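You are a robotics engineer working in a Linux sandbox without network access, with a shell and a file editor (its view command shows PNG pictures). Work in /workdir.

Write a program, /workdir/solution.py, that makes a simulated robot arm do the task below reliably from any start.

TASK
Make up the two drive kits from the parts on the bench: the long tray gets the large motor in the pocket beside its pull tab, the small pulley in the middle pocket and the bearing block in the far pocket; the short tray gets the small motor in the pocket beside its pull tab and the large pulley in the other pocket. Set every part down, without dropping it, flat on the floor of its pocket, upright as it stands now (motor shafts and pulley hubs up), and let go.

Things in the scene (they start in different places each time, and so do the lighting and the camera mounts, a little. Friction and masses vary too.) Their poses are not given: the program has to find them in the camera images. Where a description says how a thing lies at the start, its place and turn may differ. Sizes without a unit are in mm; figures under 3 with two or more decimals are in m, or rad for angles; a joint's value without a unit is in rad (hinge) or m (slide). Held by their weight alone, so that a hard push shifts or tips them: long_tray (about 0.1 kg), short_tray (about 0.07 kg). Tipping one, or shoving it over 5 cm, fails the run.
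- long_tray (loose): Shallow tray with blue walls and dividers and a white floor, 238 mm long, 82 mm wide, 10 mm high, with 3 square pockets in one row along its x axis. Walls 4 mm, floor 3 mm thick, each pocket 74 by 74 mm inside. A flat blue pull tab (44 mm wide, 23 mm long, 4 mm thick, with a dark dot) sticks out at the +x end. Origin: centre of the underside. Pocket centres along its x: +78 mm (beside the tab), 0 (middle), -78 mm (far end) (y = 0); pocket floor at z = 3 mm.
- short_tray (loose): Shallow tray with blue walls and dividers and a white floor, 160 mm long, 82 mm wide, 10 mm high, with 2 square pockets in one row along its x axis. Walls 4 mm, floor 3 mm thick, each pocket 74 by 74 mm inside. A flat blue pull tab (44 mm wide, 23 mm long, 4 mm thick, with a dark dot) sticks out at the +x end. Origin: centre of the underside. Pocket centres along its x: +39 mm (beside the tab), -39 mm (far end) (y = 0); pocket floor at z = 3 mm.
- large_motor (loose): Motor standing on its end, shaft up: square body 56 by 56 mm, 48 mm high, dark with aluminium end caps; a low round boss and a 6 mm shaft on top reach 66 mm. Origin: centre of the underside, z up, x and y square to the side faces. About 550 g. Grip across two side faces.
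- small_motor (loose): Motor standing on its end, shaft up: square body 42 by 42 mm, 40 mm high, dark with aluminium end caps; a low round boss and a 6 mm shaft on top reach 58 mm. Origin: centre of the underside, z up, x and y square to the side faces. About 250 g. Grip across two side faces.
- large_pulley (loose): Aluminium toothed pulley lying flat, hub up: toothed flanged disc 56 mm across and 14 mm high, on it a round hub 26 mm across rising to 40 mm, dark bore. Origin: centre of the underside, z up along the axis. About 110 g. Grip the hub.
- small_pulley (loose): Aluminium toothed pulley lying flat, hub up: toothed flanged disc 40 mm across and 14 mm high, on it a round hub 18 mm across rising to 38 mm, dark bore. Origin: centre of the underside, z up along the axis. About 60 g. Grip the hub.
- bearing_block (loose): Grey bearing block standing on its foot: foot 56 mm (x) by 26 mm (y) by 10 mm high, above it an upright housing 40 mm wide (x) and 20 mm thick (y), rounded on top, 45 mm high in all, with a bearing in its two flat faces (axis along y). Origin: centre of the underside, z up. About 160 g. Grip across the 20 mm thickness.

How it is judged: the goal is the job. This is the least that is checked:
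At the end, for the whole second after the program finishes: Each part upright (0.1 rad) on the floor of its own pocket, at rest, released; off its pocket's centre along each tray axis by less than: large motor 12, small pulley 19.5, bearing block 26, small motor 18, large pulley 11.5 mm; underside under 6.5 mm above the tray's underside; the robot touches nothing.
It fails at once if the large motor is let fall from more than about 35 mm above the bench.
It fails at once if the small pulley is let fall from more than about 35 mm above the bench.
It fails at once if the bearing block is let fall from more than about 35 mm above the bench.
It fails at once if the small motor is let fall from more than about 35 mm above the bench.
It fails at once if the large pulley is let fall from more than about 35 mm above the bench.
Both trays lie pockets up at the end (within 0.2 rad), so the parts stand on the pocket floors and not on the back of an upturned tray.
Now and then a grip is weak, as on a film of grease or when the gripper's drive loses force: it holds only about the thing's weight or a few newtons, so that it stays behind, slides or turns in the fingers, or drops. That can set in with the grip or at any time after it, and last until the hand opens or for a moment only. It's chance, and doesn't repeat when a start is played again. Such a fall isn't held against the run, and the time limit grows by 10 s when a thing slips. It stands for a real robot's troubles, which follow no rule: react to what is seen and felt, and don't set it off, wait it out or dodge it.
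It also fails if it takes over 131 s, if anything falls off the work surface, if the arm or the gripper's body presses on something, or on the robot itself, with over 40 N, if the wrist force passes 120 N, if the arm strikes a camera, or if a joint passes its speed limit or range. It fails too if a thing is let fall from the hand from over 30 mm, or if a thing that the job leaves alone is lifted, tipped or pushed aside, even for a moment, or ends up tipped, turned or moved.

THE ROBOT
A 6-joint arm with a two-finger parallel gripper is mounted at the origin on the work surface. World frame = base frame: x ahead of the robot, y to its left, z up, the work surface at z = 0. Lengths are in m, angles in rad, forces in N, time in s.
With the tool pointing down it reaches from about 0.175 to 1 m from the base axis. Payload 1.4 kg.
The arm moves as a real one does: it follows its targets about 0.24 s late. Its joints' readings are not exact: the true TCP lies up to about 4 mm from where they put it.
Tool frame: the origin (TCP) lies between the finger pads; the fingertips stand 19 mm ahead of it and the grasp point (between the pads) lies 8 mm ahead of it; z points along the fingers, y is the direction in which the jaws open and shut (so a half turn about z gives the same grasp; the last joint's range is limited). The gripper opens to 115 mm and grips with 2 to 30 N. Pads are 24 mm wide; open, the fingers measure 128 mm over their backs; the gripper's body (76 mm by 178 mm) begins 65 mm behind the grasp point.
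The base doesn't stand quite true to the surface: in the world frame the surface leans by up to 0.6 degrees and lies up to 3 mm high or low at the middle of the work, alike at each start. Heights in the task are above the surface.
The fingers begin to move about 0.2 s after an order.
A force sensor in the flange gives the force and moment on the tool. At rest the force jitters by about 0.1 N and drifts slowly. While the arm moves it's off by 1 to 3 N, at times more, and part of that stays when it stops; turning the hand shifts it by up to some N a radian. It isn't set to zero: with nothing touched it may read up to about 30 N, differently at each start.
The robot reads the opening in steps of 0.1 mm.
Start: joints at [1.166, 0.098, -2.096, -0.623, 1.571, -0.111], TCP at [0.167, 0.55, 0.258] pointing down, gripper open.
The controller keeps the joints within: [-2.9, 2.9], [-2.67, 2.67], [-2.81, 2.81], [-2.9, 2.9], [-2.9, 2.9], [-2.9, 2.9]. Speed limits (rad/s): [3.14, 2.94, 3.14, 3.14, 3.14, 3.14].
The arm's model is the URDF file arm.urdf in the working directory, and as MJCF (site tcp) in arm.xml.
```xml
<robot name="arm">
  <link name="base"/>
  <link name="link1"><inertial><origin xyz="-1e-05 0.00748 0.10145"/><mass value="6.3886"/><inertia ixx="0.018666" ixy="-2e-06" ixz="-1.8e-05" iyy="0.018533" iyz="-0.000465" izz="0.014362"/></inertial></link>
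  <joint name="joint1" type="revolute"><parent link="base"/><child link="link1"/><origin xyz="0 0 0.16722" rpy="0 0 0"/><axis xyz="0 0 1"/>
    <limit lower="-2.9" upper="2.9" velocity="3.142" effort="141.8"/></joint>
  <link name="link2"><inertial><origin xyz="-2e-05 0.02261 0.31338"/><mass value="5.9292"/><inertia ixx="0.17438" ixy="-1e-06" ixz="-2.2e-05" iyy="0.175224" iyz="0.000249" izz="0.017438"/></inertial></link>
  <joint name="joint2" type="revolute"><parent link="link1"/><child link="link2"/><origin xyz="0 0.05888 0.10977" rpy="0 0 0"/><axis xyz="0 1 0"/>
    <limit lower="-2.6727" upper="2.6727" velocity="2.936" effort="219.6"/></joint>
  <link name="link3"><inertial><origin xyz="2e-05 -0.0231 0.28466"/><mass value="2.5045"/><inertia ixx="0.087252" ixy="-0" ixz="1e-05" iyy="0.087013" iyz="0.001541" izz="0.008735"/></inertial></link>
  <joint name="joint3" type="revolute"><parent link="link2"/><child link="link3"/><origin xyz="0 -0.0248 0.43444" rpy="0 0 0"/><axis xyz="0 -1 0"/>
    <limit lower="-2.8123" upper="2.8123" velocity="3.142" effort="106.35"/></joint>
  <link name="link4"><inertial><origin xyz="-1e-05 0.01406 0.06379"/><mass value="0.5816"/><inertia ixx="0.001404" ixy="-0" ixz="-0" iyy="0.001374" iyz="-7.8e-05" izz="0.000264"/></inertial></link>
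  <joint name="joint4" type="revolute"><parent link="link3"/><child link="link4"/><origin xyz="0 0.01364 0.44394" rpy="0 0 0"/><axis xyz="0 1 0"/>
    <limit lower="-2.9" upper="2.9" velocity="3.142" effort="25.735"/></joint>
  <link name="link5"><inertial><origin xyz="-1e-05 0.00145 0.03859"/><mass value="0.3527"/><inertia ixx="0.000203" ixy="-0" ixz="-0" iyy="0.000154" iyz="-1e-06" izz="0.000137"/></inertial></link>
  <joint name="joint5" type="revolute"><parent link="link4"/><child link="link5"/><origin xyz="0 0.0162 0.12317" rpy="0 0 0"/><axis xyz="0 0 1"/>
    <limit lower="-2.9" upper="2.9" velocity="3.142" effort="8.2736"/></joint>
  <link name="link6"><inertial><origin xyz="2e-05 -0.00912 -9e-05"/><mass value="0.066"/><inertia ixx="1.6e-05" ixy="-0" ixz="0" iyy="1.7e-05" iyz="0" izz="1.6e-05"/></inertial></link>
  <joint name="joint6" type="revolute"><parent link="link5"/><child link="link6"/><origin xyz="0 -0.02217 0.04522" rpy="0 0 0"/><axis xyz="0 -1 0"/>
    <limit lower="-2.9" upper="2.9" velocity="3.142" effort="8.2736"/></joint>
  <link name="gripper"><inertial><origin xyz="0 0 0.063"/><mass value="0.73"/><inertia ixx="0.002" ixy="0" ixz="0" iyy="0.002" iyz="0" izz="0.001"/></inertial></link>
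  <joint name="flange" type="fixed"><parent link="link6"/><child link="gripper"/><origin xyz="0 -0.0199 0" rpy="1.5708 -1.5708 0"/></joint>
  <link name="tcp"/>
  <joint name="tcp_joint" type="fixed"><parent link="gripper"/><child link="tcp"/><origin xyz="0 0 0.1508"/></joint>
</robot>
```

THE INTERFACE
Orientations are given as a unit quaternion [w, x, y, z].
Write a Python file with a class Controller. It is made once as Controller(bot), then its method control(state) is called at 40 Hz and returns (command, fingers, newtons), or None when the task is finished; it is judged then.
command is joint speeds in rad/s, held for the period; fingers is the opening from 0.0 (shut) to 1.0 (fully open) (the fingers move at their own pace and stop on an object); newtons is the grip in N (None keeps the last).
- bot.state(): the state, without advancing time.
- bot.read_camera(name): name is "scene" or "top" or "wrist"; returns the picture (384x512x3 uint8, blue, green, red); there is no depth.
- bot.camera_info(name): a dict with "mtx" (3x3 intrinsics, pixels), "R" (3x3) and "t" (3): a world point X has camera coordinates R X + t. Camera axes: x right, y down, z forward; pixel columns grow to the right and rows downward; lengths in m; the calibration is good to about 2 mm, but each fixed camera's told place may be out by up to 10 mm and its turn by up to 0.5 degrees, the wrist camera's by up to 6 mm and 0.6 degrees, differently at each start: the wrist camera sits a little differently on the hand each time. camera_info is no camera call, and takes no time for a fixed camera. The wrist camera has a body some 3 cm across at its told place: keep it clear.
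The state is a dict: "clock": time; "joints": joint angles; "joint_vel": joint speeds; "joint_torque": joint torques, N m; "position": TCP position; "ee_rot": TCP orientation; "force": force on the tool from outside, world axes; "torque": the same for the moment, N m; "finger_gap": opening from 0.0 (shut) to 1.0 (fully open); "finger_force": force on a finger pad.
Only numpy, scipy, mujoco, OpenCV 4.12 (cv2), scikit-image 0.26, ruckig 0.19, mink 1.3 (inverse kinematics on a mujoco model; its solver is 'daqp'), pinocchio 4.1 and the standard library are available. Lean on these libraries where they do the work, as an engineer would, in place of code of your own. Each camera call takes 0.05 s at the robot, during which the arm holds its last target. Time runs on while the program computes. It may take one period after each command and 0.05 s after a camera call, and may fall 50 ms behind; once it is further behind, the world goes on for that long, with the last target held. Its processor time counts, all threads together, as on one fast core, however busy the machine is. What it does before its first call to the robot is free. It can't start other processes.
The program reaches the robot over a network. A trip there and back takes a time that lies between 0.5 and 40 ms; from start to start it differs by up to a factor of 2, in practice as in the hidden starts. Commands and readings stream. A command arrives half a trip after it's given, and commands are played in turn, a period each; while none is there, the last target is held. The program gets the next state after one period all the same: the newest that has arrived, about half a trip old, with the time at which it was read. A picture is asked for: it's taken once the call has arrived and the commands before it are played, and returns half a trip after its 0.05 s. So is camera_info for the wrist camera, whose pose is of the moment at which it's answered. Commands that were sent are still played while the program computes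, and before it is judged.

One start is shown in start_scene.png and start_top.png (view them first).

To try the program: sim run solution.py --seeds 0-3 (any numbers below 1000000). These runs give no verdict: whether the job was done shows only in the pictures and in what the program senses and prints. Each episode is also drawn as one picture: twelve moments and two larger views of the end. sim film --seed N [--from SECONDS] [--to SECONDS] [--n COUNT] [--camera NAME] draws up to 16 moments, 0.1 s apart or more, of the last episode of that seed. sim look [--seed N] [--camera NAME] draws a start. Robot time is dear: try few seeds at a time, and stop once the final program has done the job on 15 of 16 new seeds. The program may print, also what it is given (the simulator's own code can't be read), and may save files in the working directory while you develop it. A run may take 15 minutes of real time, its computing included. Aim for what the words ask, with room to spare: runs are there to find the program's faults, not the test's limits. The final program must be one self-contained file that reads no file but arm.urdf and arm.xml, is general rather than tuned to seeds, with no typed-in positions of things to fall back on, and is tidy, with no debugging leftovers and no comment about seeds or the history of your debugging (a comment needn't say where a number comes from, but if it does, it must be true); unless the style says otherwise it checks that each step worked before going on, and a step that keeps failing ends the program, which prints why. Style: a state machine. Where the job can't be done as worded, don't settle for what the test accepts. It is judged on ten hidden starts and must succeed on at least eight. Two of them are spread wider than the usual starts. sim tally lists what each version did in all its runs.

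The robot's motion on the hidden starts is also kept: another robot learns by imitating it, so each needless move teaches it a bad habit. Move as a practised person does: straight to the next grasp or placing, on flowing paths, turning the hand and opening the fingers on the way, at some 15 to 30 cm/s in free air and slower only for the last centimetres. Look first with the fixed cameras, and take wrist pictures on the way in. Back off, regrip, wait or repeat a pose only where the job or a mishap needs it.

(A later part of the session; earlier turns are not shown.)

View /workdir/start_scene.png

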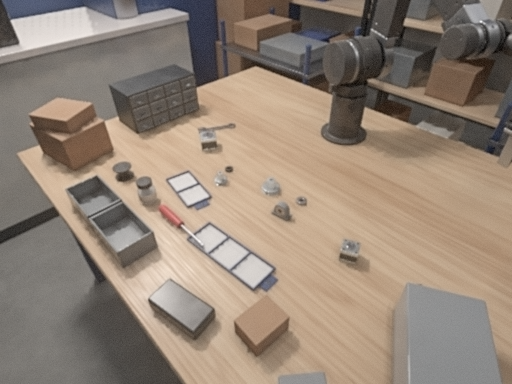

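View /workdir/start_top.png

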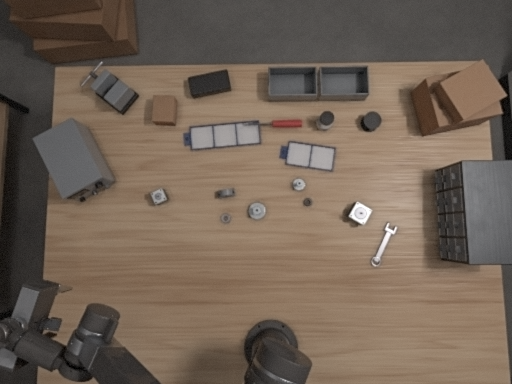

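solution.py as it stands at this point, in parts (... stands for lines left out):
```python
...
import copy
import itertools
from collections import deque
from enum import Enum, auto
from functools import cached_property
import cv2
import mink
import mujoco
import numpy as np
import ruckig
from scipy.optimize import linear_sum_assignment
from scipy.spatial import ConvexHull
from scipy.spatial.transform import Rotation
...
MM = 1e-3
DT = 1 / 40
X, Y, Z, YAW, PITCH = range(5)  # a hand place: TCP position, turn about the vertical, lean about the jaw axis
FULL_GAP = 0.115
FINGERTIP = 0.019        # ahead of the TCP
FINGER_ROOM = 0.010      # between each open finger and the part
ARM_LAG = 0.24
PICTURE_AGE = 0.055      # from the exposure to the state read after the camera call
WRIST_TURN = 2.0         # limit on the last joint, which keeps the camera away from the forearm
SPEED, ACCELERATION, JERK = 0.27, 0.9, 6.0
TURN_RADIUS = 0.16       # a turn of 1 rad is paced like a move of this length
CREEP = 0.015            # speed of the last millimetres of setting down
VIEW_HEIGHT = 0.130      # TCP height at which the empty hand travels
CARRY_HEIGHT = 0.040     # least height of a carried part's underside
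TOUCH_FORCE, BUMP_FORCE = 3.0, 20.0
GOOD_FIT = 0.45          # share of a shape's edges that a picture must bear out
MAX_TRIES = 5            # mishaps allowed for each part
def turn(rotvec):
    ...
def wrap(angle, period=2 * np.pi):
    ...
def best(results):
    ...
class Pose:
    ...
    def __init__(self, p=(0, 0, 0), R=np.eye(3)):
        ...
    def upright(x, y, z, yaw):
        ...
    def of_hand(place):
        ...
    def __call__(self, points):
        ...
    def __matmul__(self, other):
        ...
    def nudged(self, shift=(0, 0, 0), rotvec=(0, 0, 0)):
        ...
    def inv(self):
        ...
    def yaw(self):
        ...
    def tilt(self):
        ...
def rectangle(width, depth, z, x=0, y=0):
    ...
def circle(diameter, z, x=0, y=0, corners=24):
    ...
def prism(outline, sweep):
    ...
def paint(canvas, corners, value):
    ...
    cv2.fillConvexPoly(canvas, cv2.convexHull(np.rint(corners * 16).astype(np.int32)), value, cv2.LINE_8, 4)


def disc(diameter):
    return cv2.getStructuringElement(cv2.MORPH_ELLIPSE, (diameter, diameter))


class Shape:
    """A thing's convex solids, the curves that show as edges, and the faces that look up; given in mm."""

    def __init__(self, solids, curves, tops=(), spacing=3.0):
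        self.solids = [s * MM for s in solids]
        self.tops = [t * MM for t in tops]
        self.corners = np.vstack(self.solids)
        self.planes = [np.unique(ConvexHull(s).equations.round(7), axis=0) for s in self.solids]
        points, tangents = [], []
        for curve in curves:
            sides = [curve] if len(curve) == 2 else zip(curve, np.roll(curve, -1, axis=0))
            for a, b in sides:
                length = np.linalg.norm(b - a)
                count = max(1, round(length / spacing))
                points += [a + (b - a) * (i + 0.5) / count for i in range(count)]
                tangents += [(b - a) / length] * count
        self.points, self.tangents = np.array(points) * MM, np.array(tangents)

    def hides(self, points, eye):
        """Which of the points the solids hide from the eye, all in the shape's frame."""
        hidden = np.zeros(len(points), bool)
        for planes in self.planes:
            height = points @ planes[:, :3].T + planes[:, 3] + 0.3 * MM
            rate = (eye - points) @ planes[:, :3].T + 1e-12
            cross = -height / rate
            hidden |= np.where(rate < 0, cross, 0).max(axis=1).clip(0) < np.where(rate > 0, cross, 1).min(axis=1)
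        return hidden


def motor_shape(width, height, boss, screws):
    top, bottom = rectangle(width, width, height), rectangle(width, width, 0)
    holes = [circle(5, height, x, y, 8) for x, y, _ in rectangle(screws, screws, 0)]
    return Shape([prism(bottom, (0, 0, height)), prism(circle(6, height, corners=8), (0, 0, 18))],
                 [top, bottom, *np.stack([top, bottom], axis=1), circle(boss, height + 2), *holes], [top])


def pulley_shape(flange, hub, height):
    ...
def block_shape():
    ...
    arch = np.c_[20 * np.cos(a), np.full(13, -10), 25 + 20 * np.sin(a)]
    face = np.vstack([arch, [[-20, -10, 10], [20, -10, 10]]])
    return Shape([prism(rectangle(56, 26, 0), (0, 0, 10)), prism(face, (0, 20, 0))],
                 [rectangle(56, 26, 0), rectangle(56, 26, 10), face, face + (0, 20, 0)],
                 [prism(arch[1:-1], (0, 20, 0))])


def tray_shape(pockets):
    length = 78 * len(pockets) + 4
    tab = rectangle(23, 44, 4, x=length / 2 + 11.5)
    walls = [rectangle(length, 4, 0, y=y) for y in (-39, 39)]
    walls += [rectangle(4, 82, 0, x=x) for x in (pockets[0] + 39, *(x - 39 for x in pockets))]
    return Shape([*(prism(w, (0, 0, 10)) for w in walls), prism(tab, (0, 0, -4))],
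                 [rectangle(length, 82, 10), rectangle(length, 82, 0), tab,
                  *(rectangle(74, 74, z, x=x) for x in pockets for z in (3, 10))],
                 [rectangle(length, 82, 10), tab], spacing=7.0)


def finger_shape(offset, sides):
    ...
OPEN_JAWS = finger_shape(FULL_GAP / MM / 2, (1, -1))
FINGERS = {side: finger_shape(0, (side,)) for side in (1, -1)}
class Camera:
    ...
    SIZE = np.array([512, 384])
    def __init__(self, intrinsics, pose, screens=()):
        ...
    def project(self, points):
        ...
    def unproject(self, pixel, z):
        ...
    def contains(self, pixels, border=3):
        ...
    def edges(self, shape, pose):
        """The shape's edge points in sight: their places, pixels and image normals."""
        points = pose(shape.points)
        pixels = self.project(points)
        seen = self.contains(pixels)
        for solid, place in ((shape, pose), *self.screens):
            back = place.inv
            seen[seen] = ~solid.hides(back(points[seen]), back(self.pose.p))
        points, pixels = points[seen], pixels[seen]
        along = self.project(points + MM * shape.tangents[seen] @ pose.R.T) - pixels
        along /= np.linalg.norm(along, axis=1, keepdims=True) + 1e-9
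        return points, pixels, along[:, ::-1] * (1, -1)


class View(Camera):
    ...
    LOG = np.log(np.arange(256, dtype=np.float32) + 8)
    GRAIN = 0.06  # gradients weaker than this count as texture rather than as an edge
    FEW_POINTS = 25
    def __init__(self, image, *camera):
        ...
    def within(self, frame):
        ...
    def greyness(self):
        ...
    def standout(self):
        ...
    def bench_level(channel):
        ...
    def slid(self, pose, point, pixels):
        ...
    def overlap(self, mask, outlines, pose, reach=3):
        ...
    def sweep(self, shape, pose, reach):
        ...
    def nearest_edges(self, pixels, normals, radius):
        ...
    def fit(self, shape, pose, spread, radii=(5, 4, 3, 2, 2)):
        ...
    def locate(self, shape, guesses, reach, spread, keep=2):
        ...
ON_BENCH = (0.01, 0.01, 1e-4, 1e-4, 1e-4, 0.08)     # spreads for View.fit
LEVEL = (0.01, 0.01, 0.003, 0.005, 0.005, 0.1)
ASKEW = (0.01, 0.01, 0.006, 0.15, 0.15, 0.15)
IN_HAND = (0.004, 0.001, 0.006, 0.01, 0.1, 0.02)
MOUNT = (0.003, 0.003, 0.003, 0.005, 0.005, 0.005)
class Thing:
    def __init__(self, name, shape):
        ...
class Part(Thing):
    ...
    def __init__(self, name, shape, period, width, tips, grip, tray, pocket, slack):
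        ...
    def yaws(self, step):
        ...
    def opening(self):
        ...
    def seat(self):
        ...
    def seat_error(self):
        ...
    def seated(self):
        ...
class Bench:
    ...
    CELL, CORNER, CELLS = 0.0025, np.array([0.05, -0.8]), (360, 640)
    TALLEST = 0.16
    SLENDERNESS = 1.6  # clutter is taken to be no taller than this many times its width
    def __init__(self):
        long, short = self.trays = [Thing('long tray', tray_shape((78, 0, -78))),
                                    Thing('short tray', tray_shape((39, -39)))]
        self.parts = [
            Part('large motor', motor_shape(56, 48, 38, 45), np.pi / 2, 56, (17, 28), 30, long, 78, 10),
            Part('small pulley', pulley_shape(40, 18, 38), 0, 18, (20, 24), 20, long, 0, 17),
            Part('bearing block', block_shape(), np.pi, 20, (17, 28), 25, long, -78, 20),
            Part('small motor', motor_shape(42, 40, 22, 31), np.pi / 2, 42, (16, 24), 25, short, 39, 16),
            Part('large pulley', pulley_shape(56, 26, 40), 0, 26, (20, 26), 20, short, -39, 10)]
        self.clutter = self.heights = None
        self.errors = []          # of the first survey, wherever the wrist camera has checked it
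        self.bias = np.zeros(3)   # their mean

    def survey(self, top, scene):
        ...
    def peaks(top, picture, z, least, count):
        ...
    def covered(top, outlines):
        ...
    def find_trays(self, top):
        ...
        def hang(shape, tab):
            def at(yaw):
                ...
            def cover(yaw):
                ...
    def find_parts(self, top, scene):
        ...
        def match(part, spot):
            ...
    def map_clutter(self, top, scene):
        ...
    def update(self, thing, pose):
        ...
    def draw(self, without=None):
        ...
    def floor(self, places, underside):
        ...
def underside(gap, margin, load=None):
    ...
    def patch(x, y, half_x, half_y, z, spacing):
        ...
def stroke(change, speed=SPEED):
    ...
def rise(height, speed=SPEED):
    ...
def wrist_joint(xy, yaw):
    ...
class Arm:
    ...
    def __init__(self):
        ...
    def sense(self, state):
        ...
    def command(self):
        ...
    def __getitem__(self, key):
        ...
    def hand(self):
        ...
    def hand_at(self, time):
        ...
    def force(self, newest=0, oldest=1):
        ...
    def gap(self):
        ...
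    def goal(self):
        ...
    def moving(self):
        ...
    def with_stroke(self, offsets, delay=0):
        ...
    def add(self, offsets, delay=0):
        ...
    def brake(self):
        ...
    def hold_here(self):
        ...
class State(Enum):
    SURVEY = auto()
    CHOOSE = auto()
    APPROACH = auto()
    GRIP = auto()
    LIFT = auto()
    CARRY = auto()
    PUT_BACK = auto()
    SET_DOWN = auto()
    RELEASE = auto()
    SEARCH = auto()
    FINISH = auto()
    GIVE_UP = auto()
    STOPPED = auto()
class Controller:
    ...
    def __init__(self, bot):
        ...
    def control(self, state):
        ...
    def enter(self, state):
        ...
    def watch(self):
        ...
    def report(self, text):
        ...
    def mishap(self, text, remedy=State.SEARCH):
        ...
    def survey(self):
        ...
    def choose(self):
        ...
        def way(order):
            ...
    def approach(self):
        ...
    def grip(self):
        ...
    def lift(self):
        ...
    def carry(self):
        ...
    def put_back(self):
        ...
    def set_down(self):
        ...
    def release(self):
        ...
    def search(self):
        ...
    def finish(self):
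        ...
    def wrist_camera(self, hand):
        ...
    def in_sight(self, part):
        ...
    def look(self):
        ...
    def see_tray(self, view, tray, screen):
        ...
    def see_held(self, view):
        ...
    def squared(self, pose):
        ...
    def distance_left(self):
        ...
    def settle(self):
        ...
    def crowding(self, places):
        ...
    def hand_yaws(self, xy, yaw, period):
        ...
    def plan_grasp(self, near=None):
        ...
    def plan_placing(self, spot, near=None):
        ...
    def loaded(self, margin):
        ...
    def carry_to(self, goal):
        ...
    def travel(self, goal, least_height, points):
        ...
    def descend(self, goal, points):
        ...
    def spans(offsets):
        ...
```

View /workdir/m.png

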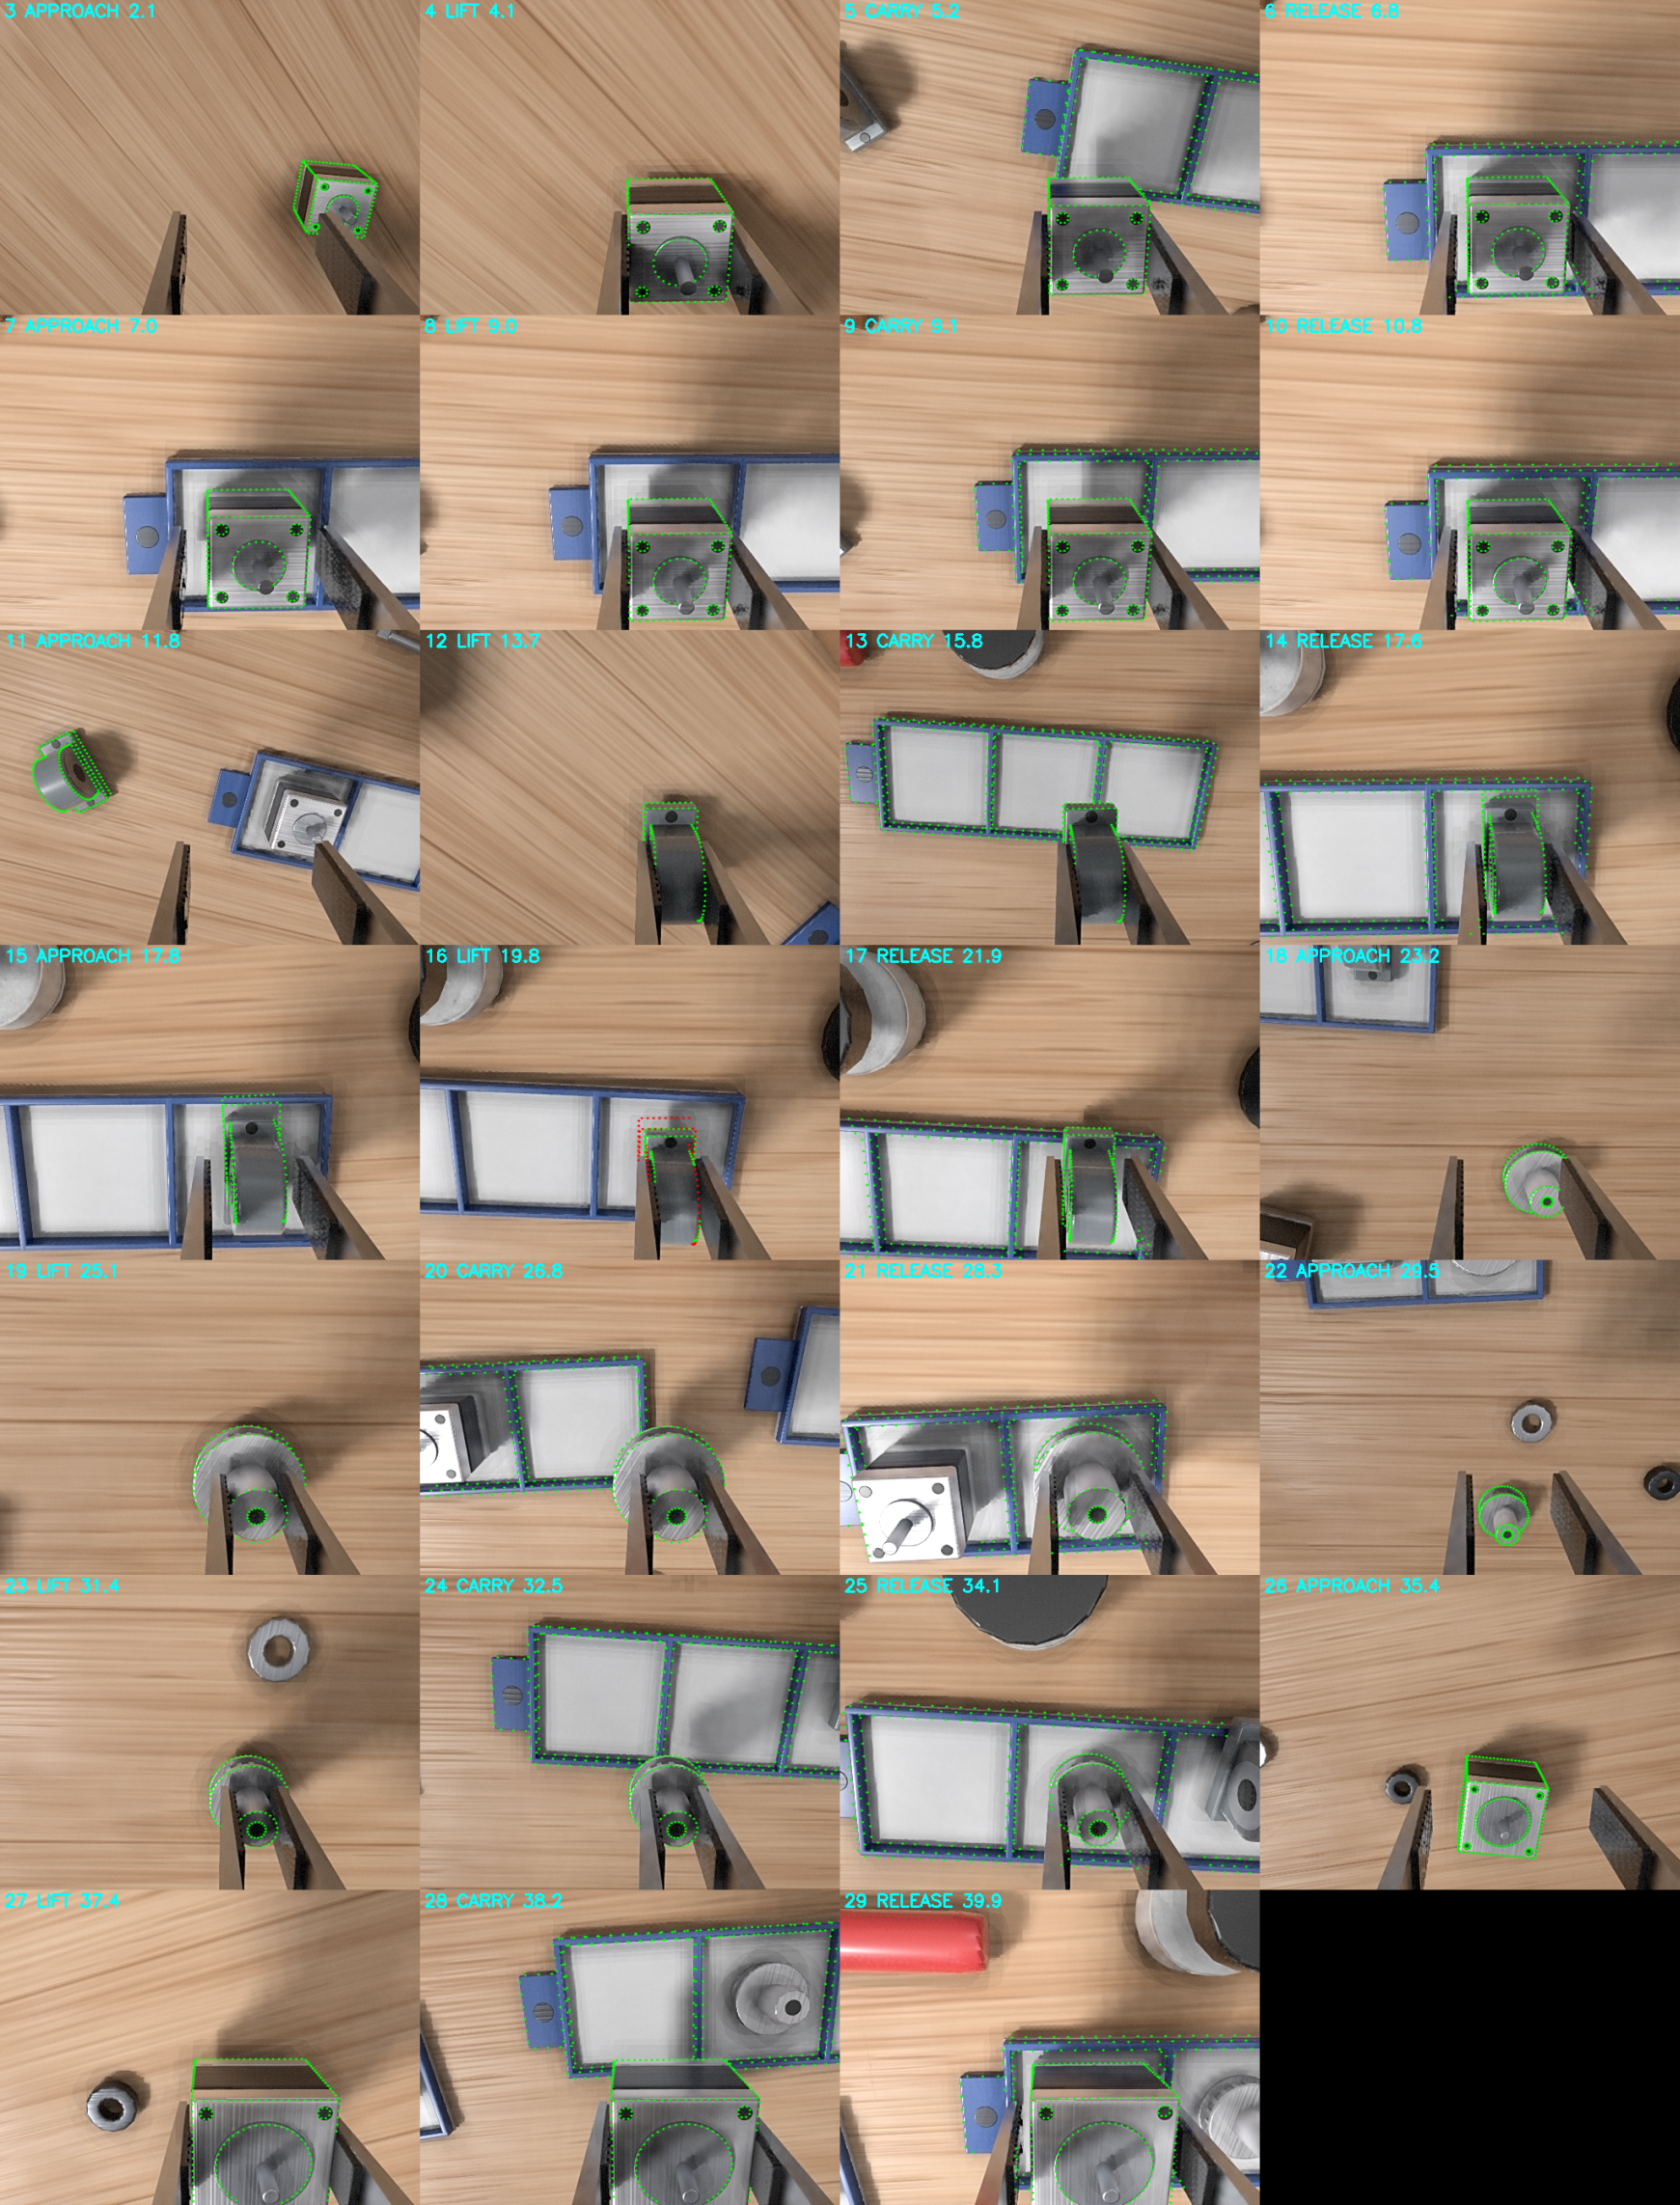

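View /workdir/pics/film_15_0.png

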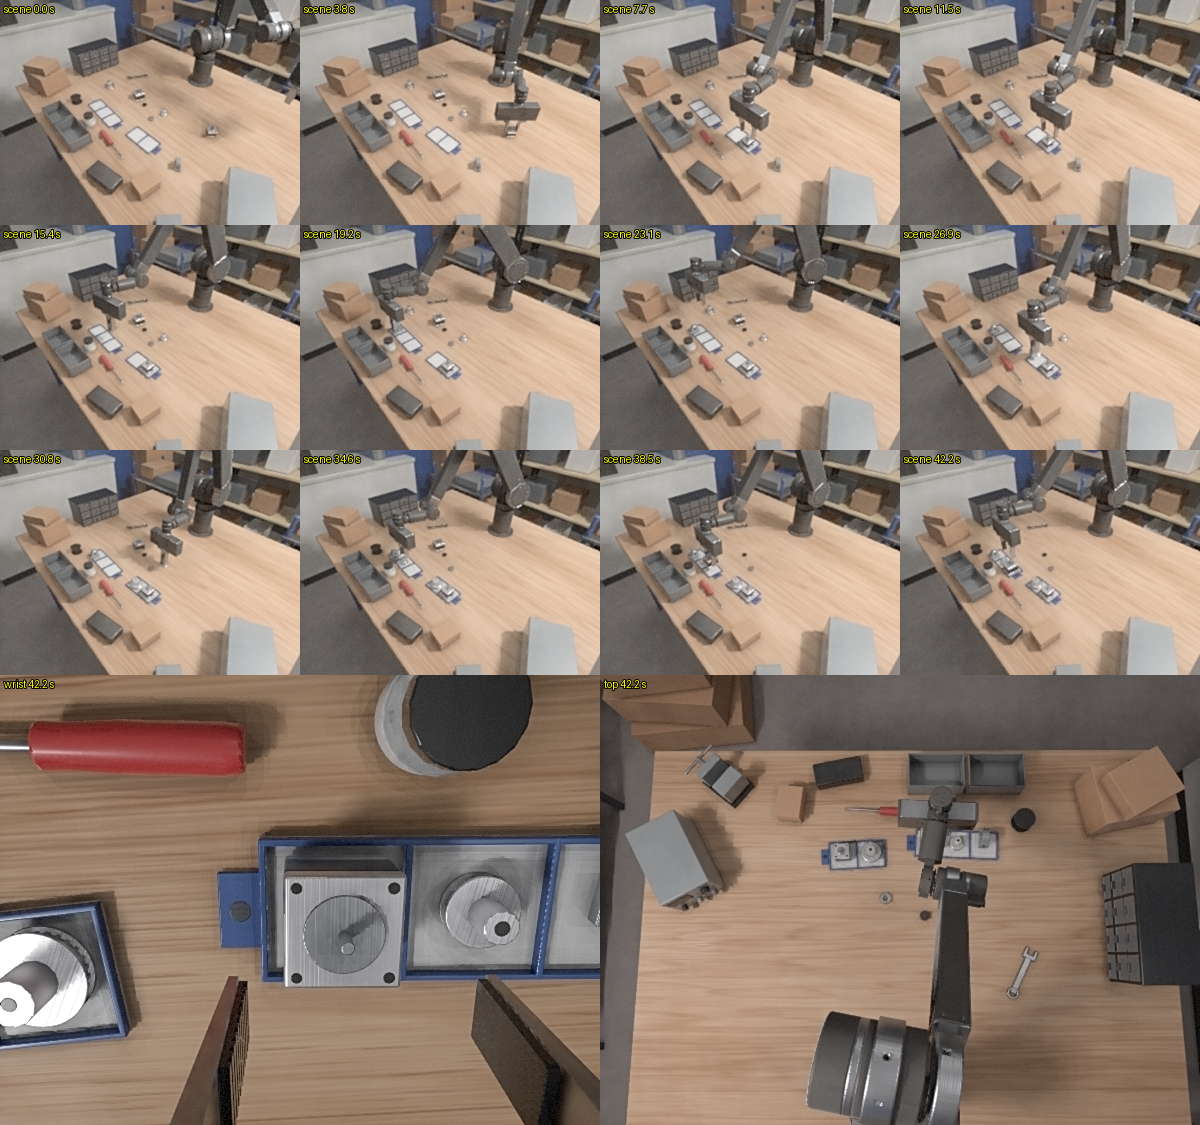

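```bash
cd /workdir; cat > dev/zoom.py <<'EOF'
import sys,pickle,glob,numpy as np,cv2
D=pickle.load(open(glob.glob(f'data/run_*{sys.argv[1]}*')[0],'rb'))
ims=[]
for i in map(int,sys.argv[2:]):
    r=[r for r in D['rec'] if r['pic']==i and 'tray' not in r['name']][-1]
    lo,hi=r['px'].min(0)-12,r['px'].max(0)+12;c=(lo+hi)/2;z=560/(hi-lo).max()
    im=cv2.warpAffine(D['pics'][i]['im'],np.array([[z,0,280-z*c[0]],[0,z,280-z*c[1]]]),(560,560),flags=cv2.INTER_CUBIC)
    im=(255*(im/255.)**.7).astype(np.uint8)
    for q in r['px']: cv2.circle(im,tuple(np.rint(((q-c)*z+280)*16).astype(int)),20,(0,255,0),-1,cv2.LINE_AA,4)
    ims.append(im)
while len(ims)%3: ims.append(ims[0]*0)
cv2.imwrite('m.png',np.vstack([np.hstack(ims[i:i+3]) for i in range(0,len(ims),3)]))
EOF
python3 dev/zoom.py 15599911 4 10 27 26 11 12 19 23 3
```

View /workdir/m.png

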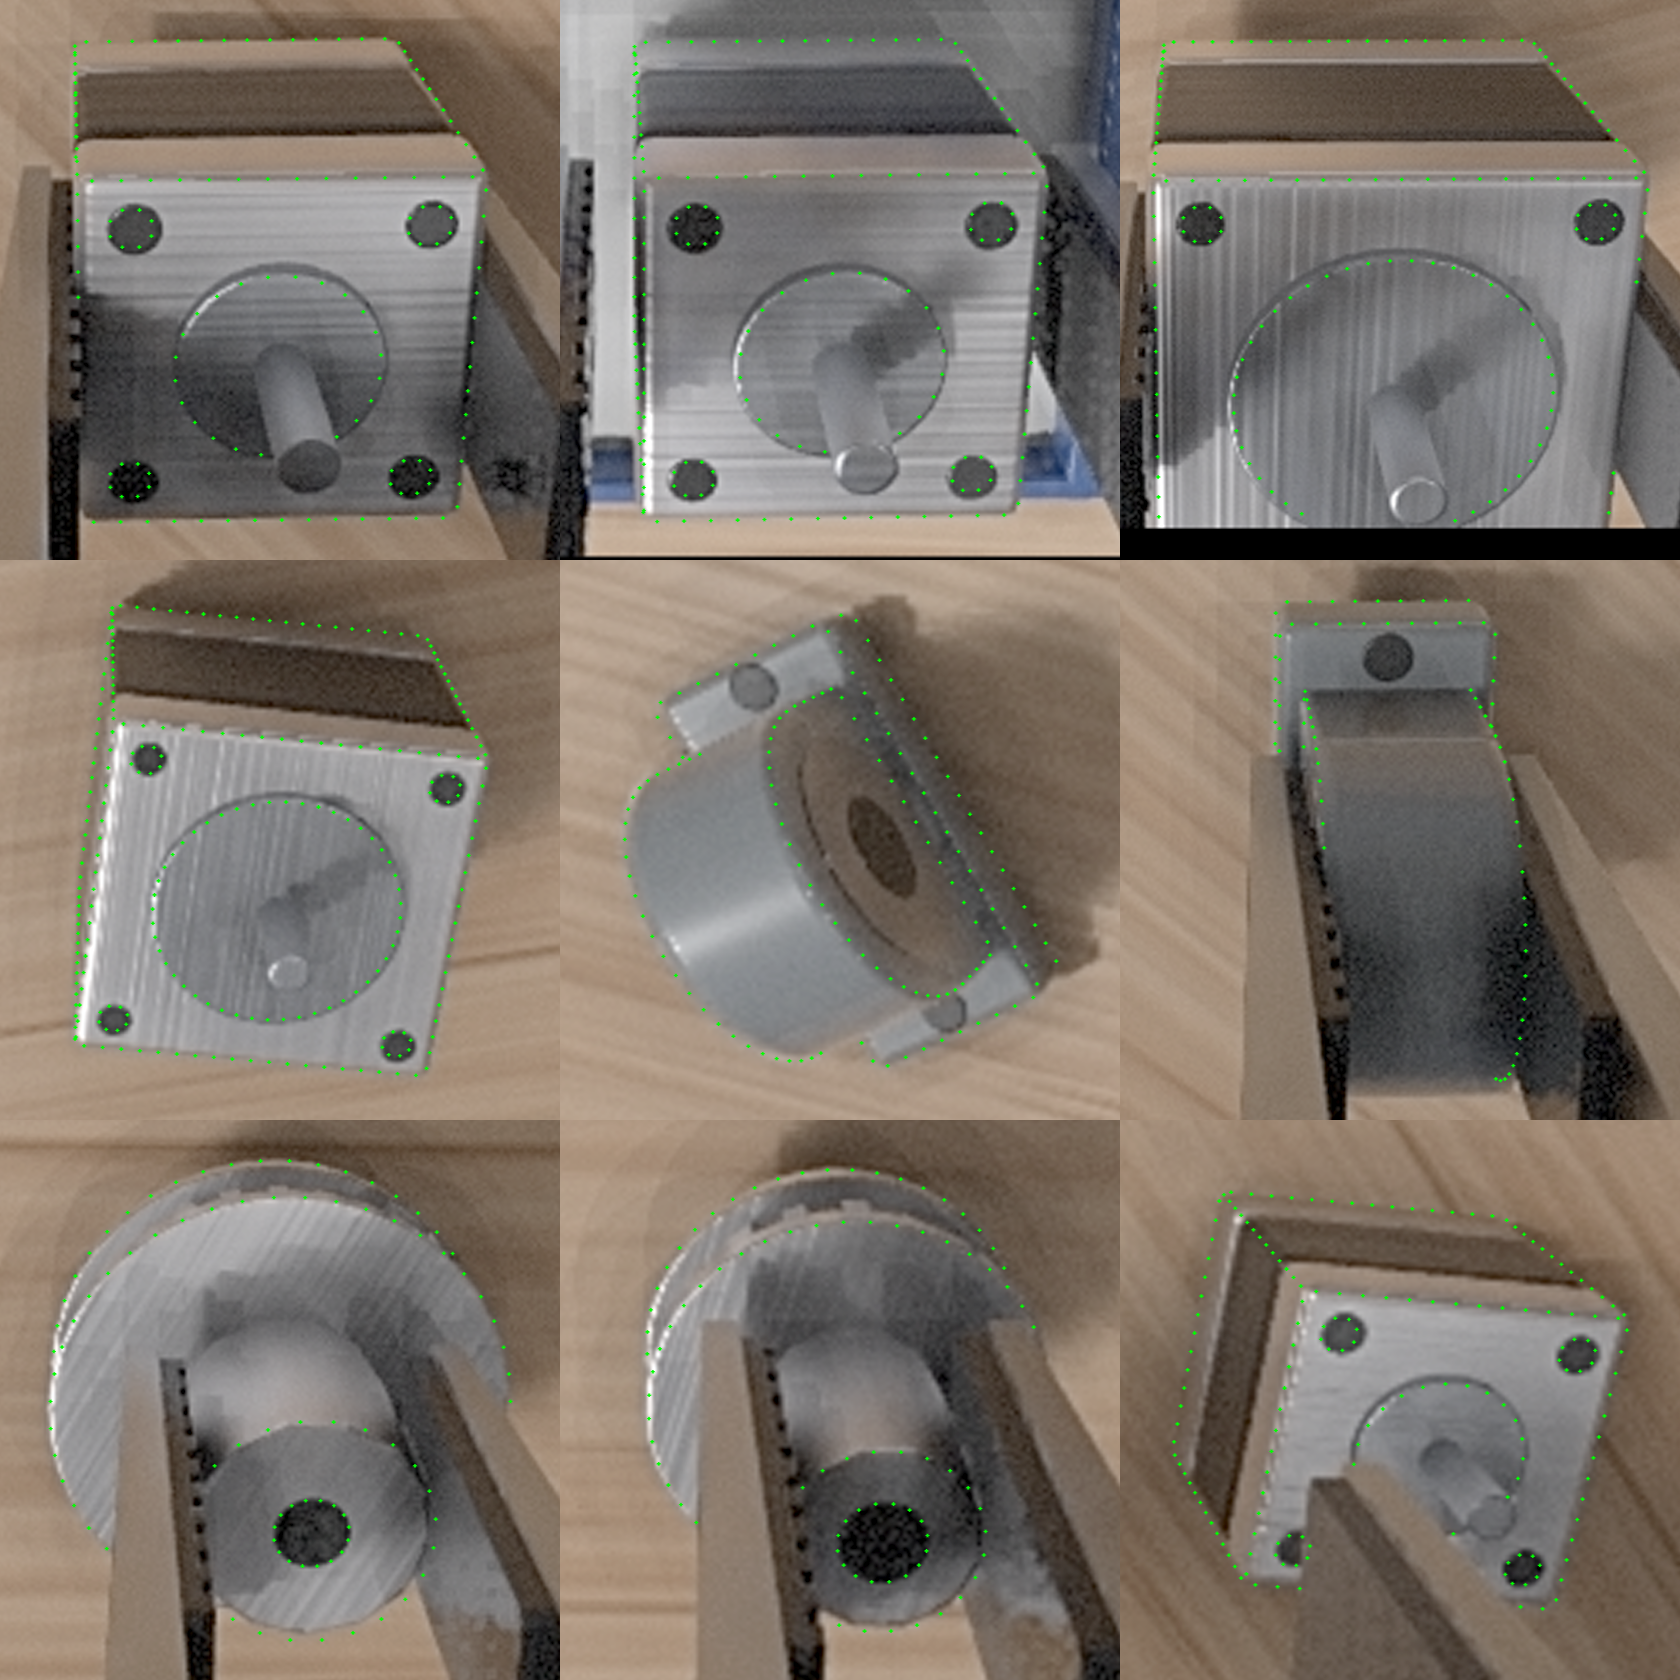

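```bash
cd /workdir; python3 - <<'EOF'
s=open('solution.py').read()
a=s.index('class Shape:');b=s.index('    def hides')
s=s[:a]+'''class Shape:
    """A thing's convex solids, the curves that show as edges, and the faces that look up; given in mm.

    Rulings are (line, normal) pairs on a rounded surface: each shows only where it forms the outline.
    """

    def __init__(self, solids, curves, tops=(), rulings=(), spacing=3.0):
        self.solids = [s * MM for s in solids]
        self.tops = [t * MM for t in tops]
        self.corners = np.vstack(self.solids)
        self.planes = [np.unique(ConvexHull(s).equations.round(7), axis=0) for s in self.solids]
        samples = []
        for curve, normal in [*((curve, np.zeros(3)) for curve in curves), *rulings]:
            for a, b in [curve] if len(curve) == 2 else zip(curve, np.roll(curve, -1, axis=0)):
                length = np.linalg.norm(b - a)
                count = max(1, round(length / spacing))
                samples += [((a + (b - a) * (i + 0.5) / count) * MM, (b - a) / length, normal) for i in range(count)]
        self.points, self.tangents, self.normals = map(np.array, zip(*samples))

    def shows(self, eye):
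        """Which edge points may show from the eye: all but the rulings that are not on the outline."""
        rays = eye - self.points
        return np.abs(np.sum(rays * self.normals, axis=1)) < 0.13 * np.linalg.norm(rays, axis=1)

'''+s[b:]
a=s.index('def motor_shape');b=s.index('def tray_shape')
s=s[:a]+'''def rulings_of(arc, centre, sweep):
    return [(np.array([point, point + sweep]), (point - centre) / np.linalg.norm(point - centre)) for point in arc]


def motor_shape(width, height, boss, bevel=1, screw=11, hole=5.6, hz=0.3, lo=8, hi=7, bz=1, band=1, sh=5.5):
    top, bottom = rectangle(width - bevel, width - bevel, height), rectangle(width, width, 0)
    band = [rectangle(width - 0.4, width - 0.4, z) for z in (lo, height - hi)]
    screws = [circle(hole, height + hz, x, y, 12) for x, y, _ in rectangle(width - screw, width - screw, 0)]
    return Shape([prism(bottom * 0.99, (0, 0, height)), prism(circle(6, height, corners=8), (0, 0, 18))],
                 [top, bottom, *band, *np.stack(band, axis=1), circle(boss, height + bz), *screws,
                  circle(sh, height + 18, corners=8)], [top])


def pulley_shape(flange, hub, height, bore=8, bz=0.3, fb=0, hb=0.6, z0=0.5):
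    return Shape([prism(circle(flange - fb, 0), (0, 0, 14)), prism(circle(hub - hb, 14), (0, 0, height - 14))],
                 [circle(flange - fb, z0), circle(flange - fb, 14), circle(hub - hb, height), circle(bore, height + bz, corners=16)],
                 [circle(flange, 14), circle(hub, height)], rulings_of(circle(hub - hb, 14), (0, 0, 14), (0, 0, height - 14)))


def block_shape(hx=24, hole=6, hz=0.3, bore=12, fb=0.5, r=20, t=10):
    a = np.linspace(0, np.pi, 13)
    arch = np.c_[r * np.cos(a), np.full(13, -t), 25 + r * np.sin(a)]
    face = np.vstack([arch, [[-r, -t, 10], [r, -t, 10]]])
    bores = [circle(bore, side * t, y=25, corners=16)[:, [0, 2, 1]] for side in (1, -1)]
    bolts = [circle(hole, 10 + hz, x, corners=12) for x in (hx, -hx)]
    joints = [prism(corner, (0, 2*t, 0)) for corner in face[-2:]]
    return Shape([prism(rectangle(56-fb, 26-fb, 0), (0, 0, 10)), prism(face, (0, 2*t, 0))],
                 [rectangle(56, 26, 0), rectangle(56-fb, 26-fb, 10), face, face + (0, 2*t, 0), *bores, *bolts, *joints],
                 [prism(arch[1:-1], (0, 2*t, 0))], rulings_of(arch, (0, -t, 25), (0, 2*t, 0)))


'''+s[b:]
s=s.replace("seen = self.contains(pixels)\n","seen = self.contains(pixels) & shape.shows(pose.inv(self.pose.p))\n")
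s=s.replace("motor_shape(56, 48, 38, 45)","motor_shape(56, 48, 39)").replace("motor_shape(42, 40, 22, 31)","motor_shape(42, 40, 22.6)")
open('solution.py','w').write(s)
EOF
cat > dev/dims.py <<'EOF'
import sys;sys.path.insert(0,'.')
from solution import *
import pickle,glob,inspect
np.set_printoptions(precision=1,suppress=True,linewidth=200)
D=pickle.load(open(glob.glob('data/run_15599911*')[0],'rb'));K=D['info']['wrist']['mtx'];M=Pose(*D['mount'])
def data(name,idx):
    o=[]
    for i in idx:
        r=[r for r in D['rec'] if r['pic']==i and r['name']==name][-1];p=D['pics'][i];H=Pose(*p['hand'])
        V=View(p['im'],K,H@M,[(s,H@Pose((0,k*p['st']['finger_gap']*.115/2,0))) for k,s in FINGERS.items()])
        P=H@M@Pose(*r['cam']).inv@Pose(r['p'],r['R']); c=P((0,0,.03))
        o.append((V,Pose.upright(c[0],c[1],c[2]-.03,P.yaw),H))
    return o
def score(sh,obs,show=False):
    t=0
    for V,P,H in obs:
        s,Q=V.fit(sh,V.sweep(sh,P,.004)[1],(.01,.01,.01,.005,.005,.1),radii=(7,5,4,3,2,2));_,px,n=V.edges(sh,Q);g,w=V.nearest_edges(px,n,3);t+=np.mean(w*np.exp(-g*g/2))
        if show:
            s2,A=V.fit(sh,Q,ASKEW);print('  %.2f'%s,Q.p*1e3,H.inv(Q.p)*1e3,'free tilt',np.degrees(A.R[:2,2]))
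    return t/len(obs)
for name,f,args,idx in [('small motor',motor_shape,(42,40),[3,4,6,7,8,9,10]),('large motor',motor_shape,(56,48),[26,27,28,29]),('large pulley',pulley_shape,(56,26,40),[18,19,20,21]),('small pulley',pulley_shape,(40,18,38),[22,23,24,25]),('bearing block',block_shape,(),[11,12,13,14,15,16])]:
    obs=data(name,idx);kw={k:v.default for k,v in inspect.signature(f).parameters.items() if v.default is not inspect._empty and k!='band'}
    if f is motor_shape: kw['boss']=39 if args[0]==56 else 22.6
    b=score(f(*args,**kw),obs);b0=b
    for step in (.8,.4,.4,.2):
        for k in kw:
            for d in (step,-step):
                while True:
                    k2={**kw,k:round(kw[k]+d,2)};s=score(f(*args,**k2),obs)
                    if s>b+.002:b,kw=s,k2
                    else:break
    print(name,b0,b,kw);score(f(*args,**kw),obs,True)
EOF
OMP_NUM_THREADS=1 python3 dev/dims.py
cat > dev/lag.py <<'EOF'
import sys;sys.path.insert(0,'.')
from solution import *
import pickle,glob
np.set_printoptions(precision=4,suppress=True,linewidth=200)
D=pickle.load(open(glob.glob('data/run_15599911*')[0],'rb'));L=D['log']
A=Arm();A.sense(L[0]['st']);Q=[]
for l in L:
    A.plan=l['plan'][None];A.command();Q.append(A.target.q.copy())
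Q=np.array(Q);t=np.array([l['st']['clock'] for l in L]);q=np.array([l['st']['joints'] for l in L])
tt=np.arange(0,t[-1],.025)
# command k plays during the period that ends at the next state's time
Qi=np.array([np.interp(tt,t[1:],Q[:-1,j]) for j in range(6)]).T;qi=np.array([np.interp(tt,t,q[:,j]) for j in range(6)]).T
for j in range(6):
    v=np.gradient(Qi[:,j],.025);a=np.gradient(v,.025);k=9
    from scipy.ndimage import gaussian_filter1d as G
    sh=lambda x:np.roll(x,k)[80:]
    vq=G(np.gradient(qi[:,j],.025),1)[80:]
    X=np.c_[sh(G(v,2)),sh(G(a,2)),np.tanh(vq/.02),np.ones(len(v)-80)];y=qi[80:,j]-sh(Qi[:,j])
    c=np.linalg.lstsq(X,y,rcond=None)[0];print(j,'lag %.3f'%(k*.025-c[0]),c[1:],'res',(y-X@c).std().round(4),y.std().round(4))
EOF
python3 dev/lag.py
```

```text
small motor 0.5252154637055525 0.5911630323984289 {'bevel': -0.2, 'screw': 10.6, 'hole': 5.6, 'hz': 0.3, 'lo': 8.8, 'hi': 7, 'bz': 2.2, 'sh': 7.1, 'boss': 23.4}
  0.64 [362.4 330.6  -9. ] [-26.   75.2 139. ] free tilt [-0.4  1.4]
  0.66 [367.6 329.8  10.3] [ 0.2 -0.1 37.3] free tilt [ 1.1 -0.9]
  0.68 [627.  182.9  -5.7] [-2.1  0.5 43.1] free tilt [0.1 0.1]
  0.68 [627.2 182.9  -5.4] [-1.   0.4 42.4] free tilt [0.2 0.2]
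  0.67 [624.1 183.4   9.5] [-3.8  0.3 40. ] free tilt [ 0.8 -1.2]
  0.69 [626.  183.8  24.2] [-4.   0.3 39.9] free tilt [ 0.6 -1.3]
  0.69 [626.9 184.1  -5. ] [-4.   0.5 40.2] free tilt [0.2 0.1]
large motor 0.4737714737488486 0.5612781495371845 {'bevel': 1, 'screw': 10.6, 'hole': 5.6, 'hz': -0.1, 'lo': 9.6, 'hi': 7, 'bz': 1, 'sh': 5.9, 'boss': 41.0}
  0.65 [ 432.1 -117.    -6.7] [-49.    3.  133.9] free tilt [2.6 1.9]
  0.68 [ 434.8 -115.2   10. ] [-1.5 -0.1 37.2] free tilt [ 0.4 -1.8]
  0.63 [611.2 -74.4  38.1] [-1.4 -0.2 37. ] free tilt [-0.1 -1.6]
  0.61 [663.2 -61.5  -3.4] [-1.3 -0.2 36.4] free tilt [ 0.3 -1.8]
large pulley 0.592772581846033 0.629814684035321 {'bore': 8, 'bz': 0.3, 'fb': 0, 'hb': 0.6, 'z0': 2.9}
  0.80 [ 497.  -335.4   -1.3] [-59.1  35.9 128.5] free tilt [ 0.7 -1.1]
  0.79 [ 498.3 -326.7   13.3] [-0.2 -0.9 40.6] free tilt [ 0.1 -1.1]
  0.68 [615.   54.7  36.2] [-1.3 -0.4 42.2] free tilt [ 0.9 -1.1]
  0.64 [635.3 105.1   1.2] [ 1.4 -0.8 39.1] free tilt [ 0.7 -0.6]
small pulley 0.6005570220101714 0.6375654578023457 {'bore': 8, 'bz': 0.3, 'fb': -1.2, 'hb': -0.2, 'z0': 0.9}
  0.81 [423.4  83.4  -5.7] [-78.3   8.4 132.5] free tilt [ 0.6 -0.4]
  0.77 [429.2  77.   10.9] [-2.  -0.1 42.6] free tilt [ 0.3 -0.3]
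  0.71 [619.  -97.8  36.3] [-1.9 -0.2 42.1] free tilt [-0.1 -0.7]
  0.68 [ 658.2 -139.    -3.8] [-0.6  0.4 40.9] free tilt [ 0.4 -1.1]
bearing block 0.46350165799150994 0.4969008483572497 {'hx': 24.8, 'hole': 6.2, 'hz': 0.3, 'bore': 12, 'fb': 1.7, 'r': 20, 't': 10}
  0.63 [609.9 353.6  -6.1] [  17.3 -120.   130.4] free tilt [1.4 0.9]
  0.63 [606.4 347.6   8. ] [-3.5  0.1 37.3] free tilt [1. 1.]
  0.66 [ 644.8 -161.7   78.7] [-3.9 -0.4 37.3] free tilt [ 1.1 -0. ]
  0.58 [ 655.2 -217.1   -3. ] [-4.5 -0.  37.5] free tilt [1.3 0.8]
  0.42 [ 665.7 -216.1    1.6] [ 7.3 -1.3 33.3] free tilt [-2.7  0.9]
  0.66 [ 648.7 -216.3    9.2] [-12.6  -0.2  45.5] free tilt [0.9 2.1]
0 lag 0.233 [ 0.0055 -0.0021  0.0001] res 0.001 0.0036
1 lag 0.228 [ 0.0039 -0.0021 -0.0007] res 0.0018 0.0051
2 lag 0.235 [ 0.0052 -0.0015  0.0012] res 0.0016 0.0047
3 lag 0.222 [ 0.0061 -0.0028 -0.0006] res 0.0027 0.0092
4 lag 0.213 [ 0.006  -0.0017  0.    ] res 0.0003 0.0011
5 lag 0.232 [ 0.0063 -0.0012  0.    ] res 0.0015 0.0044
```

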